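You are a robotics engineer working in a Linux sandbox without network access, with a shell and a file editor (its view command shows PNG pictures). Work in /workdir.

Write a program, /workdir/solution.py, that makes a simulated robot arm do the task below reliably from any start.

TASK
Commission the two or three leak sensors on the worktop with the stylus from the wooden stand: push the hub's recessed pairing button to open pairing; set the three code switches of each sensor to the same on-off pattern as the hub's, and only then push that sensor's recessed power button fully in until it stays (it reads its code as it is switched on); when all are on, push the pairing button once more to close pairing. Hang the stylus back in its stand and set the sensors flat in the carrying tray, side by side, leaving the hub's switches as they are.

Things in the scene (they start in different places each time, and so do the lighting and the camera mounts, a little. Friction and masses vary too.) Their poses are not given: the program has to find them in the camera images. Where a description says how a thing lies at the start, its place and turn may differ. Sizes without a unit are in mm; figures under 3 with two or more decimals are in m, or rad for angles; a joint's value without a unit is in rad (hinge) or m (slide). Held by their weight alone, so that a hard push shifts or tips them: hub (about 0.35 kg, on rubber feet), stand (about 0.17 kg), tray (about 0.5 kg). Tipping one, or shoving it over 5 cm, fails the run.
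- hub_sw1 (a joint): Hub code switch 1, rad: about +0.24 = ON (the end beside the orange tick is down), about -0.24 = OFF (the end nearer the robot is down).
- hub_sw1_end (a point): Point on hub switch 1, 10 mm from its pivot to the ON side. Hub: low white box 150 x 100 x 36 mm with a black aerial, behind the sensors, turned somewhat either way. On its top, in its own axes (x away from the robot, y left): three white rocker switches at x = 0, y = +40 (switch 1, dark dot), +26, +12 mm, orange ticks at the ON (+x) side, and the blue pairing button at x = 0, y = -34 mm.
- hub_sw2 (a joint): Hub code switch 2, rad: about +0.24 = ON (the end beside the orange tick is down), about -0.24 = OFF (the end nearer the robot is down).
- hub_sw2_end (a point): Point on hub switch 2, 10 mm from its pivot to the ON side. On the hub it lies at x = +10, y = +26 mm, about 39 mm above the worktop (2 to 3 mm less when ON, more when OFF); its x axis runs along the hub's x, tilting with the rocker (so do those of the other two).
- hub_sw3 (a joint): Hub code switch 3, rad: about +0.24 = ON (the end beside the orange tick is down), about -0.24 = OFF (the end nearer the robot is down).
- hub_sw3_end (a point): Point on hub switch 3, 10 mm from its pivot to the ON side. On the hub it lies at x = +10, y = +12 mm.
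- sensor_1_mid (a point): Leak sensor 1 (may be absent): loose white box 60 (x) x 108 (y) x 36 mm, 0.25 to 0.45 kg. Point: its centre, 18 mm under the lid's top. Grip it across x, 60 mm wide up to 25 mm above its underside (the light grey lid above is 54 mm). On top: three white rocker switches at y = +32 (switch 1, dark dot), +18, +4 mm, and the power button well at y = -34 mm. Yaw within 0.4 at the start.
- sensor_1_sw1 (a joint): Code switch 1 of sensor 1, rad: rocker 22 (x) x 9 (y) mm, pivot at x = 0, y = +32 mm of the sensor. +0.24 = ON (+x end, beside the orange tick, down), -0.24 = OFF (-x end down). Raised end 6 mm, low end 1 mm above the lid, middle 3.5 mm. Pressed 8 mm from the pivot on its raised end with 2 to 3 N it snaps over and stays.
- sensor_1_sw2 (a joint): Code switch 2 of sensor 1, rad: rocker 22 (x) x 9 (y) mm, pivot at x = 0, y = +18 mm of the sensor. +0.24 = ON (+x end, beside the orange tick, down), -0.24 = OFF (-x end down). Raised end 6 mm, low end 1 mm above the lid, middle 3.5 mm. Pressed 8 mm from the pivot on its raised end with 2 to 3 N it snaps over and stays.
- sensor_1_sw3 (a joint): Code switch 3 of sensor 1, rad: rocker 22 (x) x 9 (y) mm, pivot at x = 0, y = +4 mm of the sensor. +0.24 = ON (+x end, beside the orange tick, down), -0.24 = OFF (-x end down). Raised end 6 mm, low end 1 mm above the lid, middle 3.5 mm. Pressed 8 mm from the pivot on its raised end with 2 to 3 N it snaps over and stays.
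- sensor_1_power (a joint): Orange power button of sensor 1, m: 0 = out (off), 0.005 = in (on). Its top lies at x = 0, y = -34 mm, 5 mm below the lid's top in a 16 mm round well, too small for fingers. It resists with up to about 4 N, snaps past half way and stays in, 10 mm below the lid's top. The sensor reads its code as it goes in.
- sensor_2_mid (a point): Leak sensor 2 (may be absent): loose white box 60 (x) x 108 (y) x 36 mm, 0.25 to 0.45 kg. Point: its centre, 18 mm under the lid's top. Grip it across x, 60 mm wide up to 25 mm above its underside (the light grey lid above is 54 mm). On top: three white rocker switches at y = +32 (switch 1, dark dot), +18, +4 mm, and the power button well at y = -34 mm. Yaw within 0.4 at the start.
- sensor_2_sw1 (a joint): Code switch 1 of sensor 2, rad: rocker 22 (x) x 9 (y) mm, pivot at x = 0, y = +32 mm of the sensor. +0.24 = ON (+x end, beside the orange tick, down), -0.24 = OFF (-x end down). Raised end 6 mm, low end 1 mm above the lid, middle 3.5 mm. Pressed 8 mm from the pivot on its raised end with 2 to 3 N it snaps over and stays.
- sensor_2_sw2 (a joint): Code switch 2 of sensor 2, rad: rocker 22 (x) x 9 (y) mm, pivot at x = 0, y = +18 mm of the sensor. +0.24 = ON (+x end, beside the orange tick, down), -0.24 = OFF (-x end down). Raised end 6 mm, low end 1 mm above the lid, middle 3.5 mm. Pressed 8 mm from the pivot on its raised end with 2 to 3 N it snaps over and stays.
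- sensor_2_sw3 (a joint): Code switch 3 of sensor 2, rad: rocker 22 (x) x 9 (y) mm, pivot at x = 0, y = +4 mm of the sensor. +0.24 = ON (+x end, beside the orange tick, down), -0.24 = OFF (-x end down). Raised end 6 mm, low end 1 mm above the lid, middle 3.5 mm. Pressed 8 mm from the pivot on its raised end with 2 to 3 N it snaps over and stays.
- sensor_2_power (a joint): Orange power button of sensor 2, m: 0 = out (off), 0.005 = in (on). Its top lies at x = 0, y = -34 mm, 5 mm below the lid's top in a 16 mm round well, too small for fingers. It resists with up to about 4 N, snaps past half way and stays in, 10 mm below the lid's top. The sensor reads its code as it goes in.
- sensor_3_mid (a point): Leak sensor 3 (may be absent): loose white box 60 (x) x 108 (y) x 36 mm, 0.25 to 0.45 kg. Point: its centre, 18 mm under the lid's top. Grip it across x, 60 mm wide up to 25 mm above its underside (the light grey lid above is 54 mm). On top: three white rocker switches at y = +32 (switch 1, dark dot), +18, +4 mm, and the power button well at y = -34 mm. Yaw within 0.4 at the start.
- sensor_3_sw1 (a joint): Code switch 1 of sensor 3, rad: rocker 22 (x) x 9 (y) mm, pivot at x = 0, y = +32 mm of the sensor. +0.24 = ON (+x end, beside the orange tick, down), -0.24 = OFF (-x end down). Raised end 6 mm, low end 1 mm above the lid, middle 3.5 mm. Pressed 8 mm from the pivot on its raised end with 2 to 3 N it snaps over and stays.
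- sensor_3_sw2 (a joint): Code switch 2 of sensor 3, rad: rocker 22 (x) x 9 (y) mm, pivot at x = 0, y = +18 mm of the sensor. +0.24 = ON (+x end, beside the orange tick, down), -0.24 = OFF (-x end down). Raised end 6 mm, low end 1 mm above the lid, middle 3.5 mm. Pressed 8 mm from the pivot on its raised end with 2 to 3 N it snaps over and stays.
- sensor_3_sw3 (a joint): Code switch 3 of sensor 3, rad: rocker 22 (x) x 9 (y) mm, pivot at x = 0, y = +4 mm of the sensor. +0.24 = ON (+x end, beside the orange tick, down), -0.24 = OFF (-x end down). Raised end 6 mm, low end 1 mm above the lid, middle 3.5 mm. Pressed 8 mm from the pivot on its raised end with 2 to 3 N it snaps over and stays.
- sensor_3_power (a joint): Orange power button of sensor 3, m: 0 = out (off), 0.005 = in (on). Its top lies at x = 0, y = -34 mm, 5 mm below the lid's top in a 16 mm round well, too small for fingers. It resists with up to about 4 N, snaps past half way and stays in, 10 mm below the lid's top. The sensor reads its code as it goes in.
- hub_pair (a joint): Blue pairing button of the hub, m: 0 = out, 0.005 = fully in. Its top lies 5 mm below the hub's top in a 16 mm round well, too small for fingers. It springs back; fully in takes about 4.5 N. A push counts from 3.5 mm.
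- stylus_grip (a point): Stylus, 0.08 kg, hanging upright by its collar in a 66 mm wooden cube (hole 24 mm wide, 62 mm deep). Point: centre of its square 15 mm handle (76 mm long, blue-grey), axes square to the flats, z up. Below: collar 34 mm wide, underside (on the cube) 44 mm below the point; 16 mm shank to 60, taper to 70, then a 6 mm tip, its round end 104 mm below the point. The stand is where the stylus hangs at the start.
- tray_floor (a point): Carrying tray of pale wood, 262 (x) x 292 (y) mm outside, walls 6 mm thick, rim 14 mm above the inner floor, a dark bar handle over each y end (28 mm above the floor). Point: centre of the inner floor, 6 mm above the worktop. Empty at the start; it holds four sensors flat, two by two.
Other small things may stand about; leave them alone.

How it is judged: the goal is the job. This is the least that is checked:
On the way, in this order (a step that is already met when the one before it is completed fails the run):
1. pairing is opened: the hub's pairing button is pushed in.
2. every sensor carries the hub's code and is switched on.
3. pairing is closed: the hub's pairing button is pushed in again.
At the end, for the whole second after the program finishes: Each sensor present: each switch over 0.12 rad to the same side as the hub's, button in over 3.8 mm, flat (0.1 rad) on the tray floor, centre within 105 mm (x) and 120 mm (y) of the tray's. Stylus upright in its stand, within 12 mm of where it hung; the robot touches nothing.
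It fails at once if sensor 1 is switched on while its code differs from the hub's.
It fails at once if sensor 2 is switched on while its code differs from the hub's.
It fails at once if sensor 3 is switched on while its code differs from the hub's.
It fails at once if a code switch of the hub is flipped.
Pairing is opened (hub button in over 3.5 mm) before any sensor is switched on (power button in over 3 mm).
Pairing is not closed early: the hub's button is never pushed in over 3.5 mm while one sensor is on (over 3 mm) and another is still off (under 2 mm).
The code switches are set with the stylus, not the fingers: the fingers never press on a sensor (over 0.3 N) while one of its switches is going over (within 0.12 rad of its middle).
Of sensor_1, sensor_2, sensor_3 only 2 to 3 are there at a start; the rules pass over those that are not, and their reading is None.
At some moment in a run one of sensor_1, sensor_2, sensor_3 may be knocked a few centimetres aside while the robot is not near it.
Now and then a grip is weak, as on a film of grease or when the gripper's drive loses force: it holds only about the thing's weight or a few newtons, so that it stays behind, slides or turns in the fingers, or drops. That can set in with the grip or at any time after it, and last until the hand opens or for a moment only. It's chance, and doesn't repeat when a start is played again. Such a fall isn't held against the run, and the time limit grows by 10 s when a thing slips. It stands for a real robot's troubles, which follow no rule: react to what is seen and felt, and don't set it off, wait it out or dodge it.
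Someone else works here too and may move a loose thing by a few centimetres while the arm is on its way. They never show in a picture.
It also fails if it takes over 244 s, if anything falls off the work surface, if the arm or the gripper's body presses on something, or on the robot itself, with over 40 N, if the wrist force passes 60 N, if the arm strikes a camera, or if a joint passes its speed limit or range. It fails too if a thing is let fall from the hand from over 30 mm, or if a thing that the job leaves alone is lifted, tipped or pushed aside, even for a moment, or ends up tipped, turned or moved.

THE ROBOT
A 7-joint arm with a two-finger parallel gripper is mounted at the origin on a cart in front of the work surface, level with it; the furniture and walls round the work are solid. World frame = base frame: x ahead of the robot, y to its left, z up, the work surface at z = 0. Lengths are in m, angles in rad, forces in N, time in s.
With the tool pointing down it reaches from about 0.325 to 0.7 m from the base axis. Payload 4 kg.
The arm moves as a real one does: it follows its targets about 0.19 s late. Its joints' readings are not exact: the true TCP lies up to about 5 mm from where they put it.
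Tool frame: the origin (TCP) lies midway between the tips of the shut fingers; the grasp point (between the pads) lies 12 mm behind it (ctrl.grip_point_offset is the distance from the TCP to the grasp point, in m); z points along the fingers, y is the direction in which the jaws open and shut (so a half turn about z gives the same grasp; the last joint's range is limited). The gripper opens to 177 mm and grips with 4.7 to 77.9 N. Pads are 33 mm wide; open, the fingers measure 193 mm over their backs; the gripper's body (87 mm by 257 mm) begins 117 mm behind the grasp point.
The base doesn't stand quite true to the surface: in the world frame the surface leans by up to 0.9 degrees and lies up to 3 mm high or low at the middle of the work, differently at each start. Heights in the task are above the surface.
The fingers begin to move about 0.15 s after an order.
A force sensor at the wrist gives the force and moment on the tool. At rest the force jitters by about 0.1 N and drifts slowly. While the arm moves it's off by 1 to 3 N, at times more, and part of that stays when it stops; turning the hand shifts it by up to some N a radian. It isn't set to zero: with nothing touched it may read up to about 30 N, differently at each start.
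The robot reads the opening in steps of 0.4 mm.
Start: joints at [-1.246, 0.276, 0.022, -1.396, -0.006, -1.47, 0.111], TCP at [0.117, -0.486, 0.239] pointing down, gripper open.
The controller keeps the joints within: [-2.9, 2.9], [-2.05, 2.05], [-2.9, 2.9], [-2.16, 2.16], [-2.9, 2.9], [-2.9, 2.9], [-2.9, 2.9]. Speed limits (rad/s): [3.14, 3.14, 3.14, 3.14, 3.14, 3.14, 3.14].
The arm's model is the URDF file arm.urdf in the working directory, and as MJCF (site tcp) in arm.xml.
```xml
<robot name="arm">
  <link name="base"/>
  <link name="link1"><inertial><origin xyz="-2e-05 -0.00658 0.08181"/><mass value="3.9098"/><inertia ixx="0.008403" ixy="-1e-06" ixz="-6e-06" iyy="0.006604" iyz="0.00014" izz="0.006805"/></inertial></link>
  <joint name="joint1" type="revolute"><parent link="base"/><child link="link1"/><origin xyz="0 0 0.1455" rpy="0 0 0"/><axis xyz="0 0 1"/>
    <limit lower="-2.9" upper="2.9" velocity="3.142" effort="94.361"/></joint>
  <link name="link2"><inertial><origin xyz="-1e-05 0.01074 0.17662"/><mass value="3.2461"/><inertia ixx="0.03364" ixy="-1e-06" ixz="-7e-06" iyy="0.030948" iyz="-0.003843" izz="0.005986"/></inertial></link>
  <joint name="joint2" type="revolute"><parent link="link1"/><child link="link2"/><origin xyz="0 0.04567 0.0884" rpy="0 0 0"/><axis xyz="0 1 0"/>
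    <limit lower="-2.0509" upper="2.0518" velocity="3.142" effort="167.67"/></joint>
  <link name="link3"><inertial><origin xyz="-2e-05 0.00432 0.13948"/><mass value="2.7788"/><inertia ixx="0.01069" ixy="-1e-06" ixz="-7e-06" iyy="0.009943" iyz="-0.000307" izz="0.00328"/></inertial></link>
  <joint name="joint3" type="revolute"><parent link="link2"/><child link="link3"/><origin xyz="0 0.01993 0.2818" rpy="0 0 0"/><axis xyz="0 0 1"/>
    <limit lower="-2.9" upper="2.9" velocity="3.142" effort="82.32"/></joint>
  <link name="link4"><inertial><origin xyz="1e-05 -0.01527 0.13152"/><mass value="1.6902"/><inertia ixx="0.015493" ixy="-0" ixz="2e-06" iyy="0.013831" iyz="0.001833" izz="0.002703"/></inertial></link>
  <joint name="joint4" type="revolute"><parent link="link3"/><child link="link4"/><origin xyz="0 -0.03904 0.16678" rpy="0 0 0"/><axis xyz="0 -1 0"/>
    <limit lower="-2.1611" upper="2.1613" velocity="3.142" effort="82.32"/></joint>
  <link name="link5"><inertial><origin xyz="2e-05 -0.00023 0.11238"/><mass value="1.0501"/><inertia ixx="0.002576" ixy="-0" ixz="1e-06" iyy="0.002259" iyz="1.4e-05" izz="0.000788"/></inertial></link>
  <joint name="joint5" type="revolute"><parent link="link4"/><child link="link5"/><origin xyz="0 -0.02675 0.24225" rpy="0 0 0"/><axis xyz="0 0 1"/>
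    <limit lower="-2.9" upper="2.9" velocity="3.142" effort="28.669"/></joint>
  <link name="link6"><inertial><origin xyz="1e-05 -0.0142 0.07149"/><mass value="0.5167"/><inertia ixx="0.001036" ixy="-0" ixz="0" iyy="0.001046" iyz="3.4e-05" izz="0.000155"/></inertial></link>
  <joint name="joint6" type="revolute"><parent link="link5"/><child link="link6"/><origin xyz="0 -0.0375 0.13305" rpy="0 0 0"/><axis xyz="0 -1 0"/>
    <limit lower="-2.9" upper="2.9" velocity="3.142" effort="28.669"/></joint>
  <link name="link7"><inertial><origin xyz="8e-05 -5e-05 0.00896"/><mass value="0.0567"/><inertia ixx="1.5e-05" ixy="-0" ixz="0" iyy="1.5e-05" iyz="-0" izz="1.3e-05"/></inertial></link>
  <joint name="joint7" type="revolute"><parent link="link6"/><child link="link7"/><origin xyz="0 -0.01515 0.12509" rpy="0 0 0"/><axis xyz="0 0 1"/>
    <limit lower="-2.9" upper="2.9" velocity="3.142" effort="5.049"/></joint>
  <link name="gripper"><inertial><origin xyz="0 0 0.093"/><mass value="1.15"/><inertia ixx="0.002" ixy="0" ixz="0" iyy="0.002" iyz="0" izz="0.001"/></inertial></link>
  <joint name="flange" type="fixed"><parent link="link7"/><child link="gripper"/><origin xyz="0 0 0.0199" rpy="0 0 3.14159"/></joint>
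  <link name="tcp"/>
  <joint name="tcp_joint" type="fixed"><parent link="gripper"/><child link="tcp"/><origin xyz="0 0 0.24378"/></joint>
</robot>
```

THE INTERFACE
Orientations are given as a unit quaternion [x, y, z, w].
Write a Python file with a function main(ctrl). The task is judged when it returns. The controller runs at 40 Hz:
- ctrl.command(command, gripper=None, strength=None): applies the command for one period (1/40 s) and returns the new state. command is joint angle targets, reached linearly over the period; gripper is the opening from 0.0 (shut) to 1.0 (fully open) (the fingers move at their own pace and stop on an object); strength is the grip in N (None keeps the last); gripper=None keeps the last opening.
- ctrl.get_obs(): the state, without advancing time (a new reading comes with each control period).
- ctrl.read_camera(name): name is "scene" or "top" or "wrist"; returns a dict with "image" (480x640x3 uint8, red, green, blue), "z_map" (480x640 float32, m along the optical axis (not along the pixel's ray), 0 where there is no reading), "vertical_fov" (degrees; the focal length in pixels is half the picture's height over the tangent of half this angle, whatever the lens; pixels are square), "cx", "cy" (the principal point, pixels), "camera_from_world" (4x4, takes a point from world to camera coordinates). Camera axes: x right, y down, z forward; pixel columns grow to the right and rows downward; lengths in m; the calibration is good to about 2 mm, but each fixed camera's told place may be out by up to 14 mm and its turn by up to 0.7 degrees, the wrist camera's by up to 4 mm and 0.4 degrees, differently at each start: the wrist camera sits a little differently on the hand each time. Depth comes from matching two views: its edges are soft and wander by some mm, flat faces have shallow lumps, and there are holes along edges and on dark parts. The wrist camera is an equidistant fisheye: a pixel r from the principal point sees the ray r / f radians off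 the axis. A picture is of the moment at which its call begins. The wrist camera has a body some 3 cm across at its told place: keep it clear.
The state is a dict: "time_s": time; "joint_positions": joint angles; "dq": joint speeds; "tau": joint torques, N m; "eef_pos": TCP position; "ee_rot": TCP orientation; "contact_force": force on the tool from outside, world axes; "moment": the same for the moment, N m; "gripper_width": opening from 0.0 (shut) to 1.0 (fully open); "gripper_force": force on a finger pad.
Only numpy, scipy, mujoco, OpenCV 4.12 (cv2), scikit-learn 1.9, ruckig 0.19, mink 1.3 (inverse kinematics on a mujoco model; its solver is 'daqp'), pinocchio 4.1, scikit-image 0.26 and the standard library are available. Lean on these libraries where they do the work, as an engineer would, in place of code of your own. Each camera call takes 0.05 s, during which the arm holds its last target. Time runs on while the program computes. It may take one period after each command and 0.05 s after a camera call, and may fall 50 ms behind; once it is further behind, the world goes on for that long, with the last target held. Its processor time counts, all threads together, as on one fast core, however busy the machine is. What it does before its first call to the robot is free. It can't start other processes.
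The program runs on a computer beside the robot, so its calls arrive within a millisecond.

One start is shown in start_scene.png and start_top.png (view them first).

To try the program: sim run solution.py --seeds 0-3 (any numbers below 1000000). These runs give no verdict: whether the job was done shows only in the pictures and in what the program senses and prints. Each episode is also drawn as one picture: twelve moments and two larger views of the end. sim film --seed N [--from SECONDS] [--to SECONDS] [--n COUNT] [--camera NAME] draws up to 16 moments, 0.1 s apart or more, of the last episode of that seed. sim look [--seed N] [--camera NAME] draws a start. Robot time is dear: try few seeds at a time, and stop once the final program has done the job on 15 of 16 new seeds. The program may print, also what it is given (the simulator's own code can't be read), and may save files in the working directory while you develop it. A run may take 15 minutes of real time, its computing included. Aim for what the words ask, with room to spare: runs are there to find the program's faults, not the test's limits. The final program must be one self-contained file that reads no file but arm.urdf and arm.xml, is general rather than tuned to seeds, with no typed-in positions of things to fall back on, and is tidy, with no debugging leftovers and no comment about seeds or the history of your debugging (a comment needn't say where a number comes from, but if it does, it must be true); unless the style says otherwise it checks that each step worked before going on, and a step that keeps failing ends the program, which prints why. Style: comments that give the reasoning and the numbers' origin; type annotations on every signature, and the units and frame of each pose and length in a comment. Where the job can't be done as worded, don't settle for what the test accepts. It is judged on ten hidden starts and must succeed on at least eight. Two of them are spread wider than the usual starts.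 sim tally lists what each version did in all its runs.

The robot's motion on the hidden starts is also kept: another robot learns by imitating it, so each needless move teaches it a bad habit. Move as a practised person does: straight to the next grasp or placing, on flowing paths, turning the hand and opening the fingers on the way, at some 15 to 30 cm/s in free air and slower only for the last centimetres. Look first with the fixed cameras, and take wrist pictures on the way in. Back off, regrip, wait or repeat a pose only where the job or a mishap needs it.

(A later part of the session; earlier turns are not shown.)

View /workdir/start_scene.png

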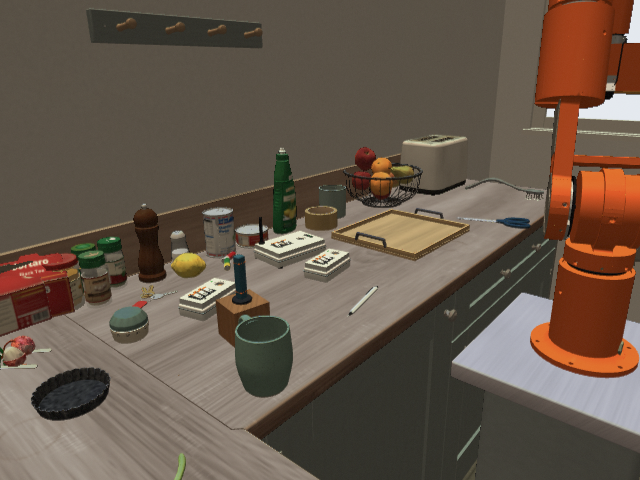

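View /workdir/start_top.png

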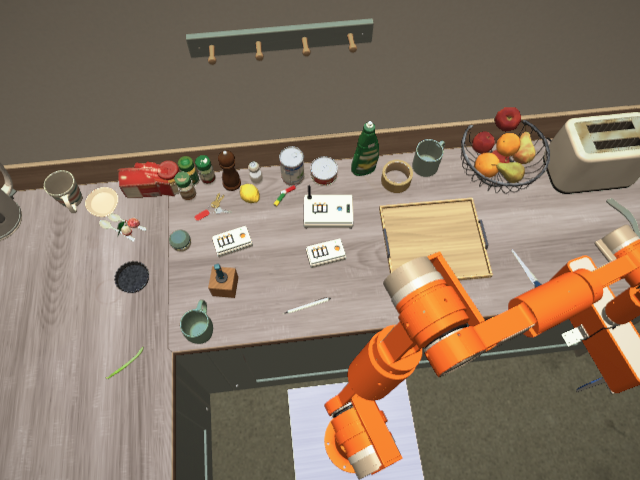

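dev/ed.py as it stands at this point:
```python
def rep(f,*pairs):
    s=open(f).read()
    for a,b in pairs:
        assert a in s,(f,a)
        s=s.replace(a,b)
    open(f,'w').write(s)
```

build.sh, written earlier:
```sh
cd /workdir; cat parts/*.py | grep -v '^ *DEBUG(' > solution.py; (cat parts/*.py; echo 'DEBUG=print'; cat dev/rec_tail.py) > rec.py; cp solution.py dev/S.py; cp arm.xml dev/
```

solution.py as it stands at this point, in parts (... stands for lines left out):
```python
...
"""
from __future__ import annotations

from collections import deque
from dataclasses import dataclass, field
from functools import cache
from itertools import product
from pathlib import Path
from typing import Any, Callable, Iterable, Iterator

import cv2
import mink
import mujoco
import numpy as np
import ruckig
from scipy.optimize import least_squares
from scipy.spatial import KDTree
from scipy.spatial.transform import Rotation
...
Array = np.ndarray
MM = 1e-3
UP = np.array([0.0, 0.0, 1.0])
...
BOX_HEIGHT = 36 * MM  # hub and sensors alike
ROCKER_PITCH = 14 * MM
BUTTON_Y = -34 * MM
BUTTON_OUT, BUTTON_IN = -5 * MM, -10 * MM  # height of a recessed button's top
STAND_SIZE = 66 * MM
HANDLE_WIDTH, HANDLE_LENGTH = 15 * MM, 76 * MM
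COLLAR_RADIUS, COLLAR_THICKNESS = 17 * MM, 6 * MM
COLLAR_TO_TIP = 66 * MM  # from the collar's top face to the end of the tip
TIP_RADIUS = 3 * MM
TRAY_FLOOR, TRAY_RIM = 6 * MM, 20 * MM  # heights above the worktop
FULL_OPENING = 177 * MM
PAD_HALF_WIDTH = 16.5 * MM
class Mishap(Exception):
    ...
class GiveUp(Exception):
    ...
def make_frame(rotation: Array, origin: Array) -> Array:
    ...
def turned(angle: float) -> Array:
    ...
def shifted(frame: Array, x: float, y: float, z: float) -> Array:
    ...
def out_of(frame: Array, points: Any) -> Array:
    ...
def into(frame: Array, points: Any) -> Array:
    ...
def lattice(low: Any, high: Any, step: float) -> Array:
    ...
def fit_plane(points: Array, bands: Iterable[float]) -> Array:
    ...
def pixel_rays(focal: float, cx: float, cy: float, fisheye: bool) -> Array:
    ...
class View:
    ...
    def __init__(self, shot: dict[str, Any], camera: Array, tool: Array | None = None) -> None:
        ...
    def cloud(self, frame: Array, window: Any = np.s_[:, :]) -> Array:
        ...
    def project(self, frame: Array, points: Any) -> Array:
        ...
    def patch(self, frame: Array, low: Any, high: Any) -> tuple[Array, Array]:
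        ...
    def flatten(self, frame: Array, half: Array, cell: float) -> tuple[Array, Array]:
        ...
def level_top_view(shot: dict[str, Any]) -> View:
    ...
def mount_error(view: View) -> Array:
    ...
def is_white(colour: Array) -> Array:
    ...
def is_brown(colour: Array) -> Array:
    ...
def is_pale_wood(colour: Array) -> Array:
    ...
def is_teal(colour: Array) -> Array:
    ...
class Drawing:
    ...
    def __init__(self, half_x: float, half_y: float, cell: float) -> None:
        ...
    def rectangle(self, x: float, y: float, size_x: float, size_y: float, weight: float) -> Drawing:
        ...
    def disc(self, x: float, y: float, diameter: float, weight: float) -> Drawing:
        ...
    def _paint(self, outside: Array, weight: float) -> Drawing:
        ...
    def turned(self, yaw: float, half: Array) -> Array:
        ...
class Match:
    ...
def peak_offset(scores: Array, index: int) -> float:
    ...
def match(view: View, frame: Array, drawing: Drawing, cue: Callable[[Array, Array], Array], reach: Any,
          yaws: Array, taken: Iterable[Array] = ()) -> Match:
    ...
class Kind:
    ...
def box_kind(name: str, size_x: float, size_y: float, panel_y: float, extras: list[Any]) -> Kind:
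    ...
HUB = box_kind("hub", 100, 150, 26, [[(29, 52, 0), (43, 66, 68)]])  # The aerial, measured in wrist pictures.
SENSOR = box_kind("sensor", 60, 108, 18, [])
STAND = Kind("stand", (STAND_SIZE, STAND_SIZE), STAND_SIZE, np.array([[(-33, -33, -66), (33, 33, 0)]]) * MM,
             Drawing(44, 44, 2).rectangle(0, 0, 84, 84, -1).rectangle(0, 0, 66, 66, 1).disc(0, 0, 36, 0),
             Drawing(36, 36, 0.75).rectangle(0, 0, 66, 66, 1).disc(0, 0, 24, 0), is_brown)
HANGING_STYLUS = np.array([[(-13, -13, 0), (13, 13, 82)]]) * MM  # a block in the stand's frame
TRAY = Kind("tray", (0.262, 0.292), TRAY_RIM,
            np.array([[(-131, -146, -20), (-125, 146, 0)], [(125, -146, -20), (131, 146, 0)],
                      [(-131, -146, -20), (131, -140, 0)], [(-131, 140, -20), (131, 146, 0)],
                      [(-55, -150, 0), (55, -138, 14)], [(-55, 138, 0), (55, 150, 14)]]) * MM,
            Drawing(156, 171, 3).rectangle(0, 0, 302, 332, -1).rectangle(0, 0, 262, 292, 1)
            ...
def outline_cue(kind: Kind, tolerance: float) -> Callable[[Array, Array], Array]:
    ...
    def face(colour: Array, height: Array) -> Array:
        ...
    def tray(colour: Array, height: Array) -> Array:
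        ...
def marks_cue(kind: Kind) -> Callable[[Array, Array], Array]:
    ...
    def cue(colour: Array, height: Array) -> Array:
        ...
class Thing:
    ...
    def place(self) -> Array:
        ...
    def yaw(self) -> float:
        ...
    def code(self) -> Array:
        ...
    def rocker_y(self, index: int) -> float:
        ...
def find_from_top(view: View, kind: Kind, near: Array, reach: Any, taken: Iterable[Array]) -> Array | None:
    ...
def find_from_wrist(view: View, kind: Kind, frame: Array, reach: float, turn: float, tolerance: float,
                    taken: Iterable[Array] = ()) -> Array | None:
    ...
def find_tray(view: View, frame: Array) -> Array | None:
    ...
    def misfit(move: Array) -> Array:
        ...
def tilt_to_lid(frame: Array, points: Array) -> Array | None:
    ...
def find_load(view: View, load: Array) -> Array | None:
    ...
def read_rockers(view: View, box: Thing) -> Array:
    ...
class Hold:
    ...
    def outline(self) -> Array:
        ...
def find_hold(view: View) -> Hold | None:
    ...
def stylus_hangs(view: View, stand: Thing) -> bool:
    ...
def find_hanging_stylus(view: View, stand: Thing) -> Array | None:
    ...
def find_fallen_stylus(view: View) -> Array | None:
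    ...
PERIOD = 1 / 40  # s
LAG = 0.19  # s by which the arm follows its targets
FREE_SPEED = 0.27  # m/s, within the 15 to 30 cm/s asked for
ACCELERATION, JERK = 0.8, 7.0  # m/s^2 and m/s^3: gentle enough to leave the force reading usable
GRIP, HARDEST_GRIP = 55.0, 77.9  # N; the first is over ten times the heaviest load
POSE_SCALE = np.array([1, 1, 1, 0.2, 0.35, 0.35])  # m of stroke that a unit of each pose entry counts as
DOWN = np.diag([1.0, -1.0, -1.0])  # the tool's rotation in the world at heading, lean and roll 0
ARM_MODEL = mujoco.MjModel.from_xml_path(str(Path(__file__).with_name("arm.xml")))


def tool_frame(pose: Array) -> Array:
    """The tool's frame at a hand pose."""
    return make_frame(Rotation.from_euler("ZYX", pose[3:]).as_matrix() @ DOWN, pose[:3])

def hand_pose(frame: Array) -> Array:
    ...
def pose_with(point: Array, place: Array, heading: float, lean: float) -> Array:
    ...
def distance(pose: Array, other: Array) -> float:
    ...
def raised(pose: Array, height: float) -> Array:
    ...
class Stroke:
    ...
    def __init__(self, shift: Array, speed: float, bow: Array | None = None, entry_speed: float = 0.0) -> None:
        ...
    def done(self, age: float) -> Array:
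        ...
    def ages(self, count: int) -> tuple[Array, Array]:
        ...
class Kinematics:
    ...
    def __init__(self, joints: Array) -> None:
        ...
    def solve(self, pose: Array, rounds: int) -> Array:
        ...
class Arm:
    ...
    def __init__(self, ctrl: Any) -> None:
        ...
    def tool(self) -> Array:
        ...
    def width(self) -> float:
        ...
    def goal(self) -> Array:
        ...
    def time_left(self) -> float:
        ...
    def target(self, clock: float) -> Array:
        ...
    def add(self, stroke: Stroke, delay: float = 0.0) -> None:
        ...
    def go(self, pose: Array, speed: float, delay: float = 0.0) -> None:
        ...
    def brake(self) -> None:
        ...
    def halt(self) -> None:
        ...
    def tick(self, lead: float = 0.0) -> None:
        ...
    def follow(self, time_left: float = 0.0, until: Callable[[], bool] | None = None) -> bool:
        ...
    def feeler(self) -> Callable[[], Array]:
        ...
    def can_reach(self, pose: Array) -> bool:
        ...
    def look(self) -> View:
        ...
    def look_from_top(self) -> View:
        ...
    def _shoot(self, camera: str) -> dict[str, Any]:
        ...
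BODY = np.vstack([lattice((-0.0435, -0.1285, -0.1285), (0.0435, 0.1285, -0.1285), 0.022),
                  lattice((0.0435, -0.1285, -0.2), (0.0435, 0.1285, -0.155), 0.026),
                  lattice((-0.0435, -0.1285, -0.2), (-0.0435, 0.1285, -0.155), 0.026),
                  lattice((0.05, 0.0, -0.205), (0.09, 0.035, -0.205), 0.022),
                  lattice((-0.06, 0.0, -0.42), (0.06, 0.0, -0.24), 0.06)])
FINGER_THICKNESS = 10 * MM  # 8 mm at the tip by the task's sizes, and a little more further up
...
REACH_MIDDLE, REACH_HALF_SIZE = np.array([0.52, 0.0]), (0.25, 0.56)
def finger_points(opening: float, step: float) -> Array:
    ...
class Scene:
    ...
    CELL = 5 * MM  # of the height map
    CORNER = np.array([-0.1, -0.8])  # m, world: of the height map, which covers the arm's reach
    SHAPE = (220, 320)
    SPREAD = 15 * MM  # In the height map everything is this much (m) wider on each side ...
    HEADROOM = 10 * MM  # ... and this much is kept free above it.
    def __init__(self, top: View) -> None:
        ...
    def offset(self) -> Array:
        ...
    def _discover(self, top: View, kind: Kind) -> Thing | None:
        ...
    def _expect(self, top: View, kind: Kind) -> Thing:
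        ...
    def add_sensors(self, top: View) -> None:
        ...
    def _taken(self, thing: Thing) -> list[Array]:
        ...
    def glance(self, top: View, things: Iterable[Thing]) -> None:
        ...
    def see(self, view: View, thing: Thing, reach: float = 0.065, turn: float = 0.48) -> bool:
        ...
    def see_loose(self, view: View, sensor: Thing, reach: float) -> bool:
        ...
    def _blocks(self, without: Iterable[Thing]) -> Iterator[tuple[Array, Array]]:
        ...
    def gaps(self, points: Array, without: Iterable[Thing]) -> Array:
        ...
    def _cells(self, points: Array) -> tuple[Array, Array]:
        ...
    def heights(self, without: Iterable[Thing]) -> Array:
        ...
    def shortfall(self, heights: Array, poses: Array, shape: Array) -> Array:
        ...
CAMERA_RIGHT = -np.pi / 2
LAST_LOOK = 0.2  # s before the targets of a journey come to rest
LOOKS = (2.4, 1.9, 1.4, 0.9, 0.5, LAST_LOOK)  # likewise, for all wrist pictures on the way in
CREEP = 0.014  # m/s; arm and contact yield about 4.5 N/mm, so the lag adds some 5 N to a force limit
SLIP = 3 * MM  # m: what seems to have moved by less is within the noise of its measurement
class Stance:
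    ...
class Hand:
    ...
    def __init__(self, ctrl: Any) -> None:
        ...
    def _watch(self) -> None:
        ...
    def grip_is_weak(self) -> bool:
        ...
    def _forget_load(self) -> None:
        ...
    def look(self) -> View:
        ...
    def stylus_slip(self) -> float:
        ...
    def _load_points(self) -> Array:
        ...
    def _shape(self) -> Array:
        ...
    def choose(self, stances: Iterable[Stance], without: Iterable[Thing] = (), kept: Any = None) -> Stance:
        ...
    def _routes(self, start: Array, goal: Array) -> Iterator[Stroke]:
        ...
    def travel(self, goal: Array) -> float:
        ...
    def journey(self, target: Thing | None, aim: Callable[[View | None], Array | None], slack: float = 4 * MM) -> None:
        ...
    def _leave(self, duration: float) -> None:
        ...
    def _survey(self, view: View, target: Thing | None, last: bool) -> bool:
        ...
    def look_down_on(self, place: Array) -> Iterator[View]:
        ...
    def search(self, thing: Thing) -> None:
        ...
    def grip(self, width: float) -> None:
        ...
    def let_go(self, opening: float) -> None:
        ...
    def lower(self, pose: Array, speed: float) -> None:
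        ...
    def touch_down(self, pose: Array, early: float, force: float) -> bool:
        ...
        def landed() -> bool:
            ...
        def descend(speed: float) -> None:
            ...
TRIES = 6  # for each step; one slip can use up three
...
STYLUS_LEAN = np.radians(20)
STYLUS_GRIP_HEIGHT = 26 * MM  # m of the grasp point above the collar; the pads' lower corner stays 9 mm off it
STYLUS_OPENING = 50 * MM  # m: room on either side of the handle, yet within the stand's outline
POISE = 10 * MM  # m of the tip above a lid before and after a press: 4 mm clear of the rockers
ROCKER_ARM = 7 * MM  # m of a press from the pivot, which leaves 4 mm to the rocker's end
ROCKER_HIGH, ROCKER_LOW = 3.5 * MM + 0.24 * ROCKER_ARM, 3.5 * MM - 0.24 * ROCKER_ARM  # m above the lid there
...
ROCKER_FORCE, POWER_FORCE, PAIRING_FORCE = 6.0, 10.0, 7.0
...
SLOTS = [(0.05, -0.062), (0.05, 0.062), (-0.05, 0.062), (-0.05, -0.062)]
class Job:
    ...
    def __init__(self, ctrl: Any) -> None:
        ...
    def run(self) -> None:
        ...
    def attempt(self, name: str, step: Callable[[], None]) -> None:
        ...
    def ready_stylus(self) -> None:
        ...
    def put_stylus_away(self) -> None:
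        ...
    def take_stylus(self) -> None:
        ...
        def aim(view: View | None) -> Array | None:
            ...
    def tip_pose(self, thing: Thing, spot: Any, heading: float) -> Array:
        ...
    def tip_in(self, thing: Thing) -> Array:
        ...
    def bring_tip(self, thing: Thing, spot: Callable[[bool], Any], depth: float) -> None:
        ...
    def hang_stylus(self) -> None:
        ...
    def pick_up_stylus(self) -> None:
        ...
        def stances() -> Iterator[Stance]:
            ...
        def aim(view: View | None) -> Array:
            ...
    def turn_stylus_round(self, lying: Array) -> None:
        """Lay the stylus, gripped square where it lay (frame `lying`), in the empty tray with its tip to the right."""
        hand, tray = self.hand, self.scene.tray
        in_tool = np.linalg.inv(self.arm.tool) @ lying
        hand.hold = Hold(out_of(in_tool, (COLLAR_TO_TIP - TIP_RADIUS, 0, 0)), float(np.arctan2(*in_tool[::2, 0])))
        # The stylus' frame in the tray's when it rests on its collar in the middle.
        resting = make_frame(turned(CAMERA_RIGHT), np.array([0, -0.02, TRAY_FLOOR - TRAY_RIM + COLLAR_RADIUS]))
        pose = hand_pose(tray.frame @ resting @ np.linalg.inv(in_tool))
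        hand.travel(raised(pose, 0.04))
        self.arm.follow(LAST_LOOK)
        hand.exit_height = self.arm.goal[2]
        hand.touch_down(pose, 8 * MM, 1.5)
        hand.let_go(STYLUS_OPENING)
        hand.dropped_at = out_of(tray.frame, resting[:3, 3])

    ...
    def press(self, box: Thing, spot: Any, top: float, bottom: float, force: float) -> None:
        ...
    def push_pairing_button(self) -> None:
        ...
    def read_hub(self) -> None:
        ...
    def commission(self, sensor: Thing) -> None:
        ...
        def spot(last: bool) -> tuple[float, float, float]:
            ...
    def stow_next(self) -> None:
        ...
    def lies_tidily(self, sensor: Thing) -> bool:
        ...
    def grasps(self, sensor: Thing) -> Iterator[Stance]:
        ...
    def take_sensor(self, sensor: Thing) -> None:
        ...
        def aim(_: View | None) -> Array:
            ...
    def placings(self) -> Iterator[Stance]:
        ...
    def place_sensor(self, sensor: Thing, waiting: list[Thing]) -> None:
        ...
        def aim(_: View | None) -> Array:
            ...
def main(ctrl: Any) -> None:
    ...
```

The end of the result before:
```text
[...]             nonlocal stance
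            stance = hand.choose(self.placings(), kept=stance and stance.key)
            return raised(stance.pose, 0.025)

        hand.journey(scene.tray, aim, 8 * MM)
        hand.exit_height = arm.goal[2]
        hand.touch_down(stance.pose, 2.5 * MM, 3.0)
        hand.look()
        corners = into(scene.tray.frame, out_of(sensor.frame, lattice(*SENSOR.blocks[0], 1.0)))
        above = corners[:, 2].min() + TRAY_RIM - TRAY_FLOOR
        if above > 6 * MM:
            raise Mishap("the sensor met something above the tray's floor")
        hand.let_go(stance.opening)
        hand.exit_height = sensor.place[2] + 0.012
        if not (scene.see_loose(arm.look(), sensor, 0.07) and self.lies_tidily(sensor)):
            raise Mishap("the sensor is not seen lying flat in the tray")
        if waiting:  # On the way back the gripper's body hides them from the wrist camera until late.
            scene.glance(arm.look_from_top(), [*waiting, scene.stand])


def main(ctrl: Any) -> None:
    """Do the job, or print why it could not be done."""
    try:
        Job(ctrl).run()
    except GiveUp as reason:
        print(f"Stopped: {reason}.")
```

```bash
cd /workdir && cat > dev/where.py <<'E'
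import os
def main(ctrl):
    print(os.getcwd(), __file__, os.path.exists('arm.xml'), os.listdir(os.path.dirname(__file__))[:8])
E
sim run dev/where.py --seeds 0; sim --help | head -30
```

```text
seed 0: ran (1.3 s)
  peaks (forces smoothed over 0.04 s; joint_speed as a share of its limit): {'wrist_N': 0.02, 'joint_speed': 0.0}
  printed:
    /workdir /workdir/dev/where.py True ['common.py', 't29.py', 't7.py', 'dump.py', 't20.py', 'v3.py', 't1.py', 'rp.py']
1 run
usage: sim [-h] {run,look,film,tally} ...

positional arguments:
  {run,look,film,tally}

options:
  -h, --help            show this help message and exit
```

```bash
cd /workdir && python - <<'E'
import sys;sys.path.insert(0,'dev')
from ed import rep
rep('parts/a_head.py',("from pathlib import Path\n",""))
rep('parts/e_arm.py',('from_xml_path(str(Path(__file__).with_name("arm.xml")))','from_xml_path("arm.xml")'))
rep('parts/h_job.py',("rests on its collar in the middle.","rests on its collar near the middle."))
E
sh build.sh; sim run solution.py --seeds 100-103
```

```text
seed 100: ran (58.47 s, 0.37 s of it while the program computed)
  peaks (forces smoothed over 0.04 s; joint_speed as a share of its limit): {'wrist_N': 14.37, 'joint_speed': 0.3}; upsets: ['sensor_3 knocked at 7.1 s']
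  printed:
    Done: 3 sensors are set to ON, ON, ON, switched on and in the tray.
seed 101: ran (60.62 s, 0.42 s of it while the program computed)
  peaks (forces smoothed over 0.04 s; joint_speed as a share of its limit): {'wrist_N': 17.62, 'joint_speed': 0.35}; upsets: ['sensor_1 knocked at 26.4 s']
  printed:
    Done: 3 sensors are set to OFF, ON, ON, switched on and in the tray.
seed 102: ran (47.53 s, 0.57 s of it while the program computed)
  peaks (forces smoothed over 0.04 s; joint_speed as a share of its limit): {'wrist_N': 13.9, 'joint_speed': 0.39}; upsets: ['sensor_1 was moved 26 mm at 4.6 s', 'sensor_2 knocked at 9.4 s']
  printed:
    Done: 2 sensors are set to OFF, ON, OFF, switched on and in the tray.
seed 103: ran (55.17 s, 0.39 s of it while the program computed)
  peaks (forces smoothed over 0.04 s; joint_speed as a share of its limit): {'wrist_N': 14.78, 'joint_speed': 0.28}; upsets: ['sensor_1 was moved 18 mm at 4.1 s', 'sensor_2 knocked at 29.3 s']
  printed:
    Done: 3 sensors are set to OFF, ON, ON, switched on and in the tray.
seed 100 drawn, picture: /workdir/pics/film_41_100.png
seed 101 drawn, picture: /workdir/pics/film_41_101.png
seed 102 drawn, picture: /workdir/pics/film_41_102.png
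seed 103 drawn, picture: /workdir/pics/film_41_103.png
4 run
```

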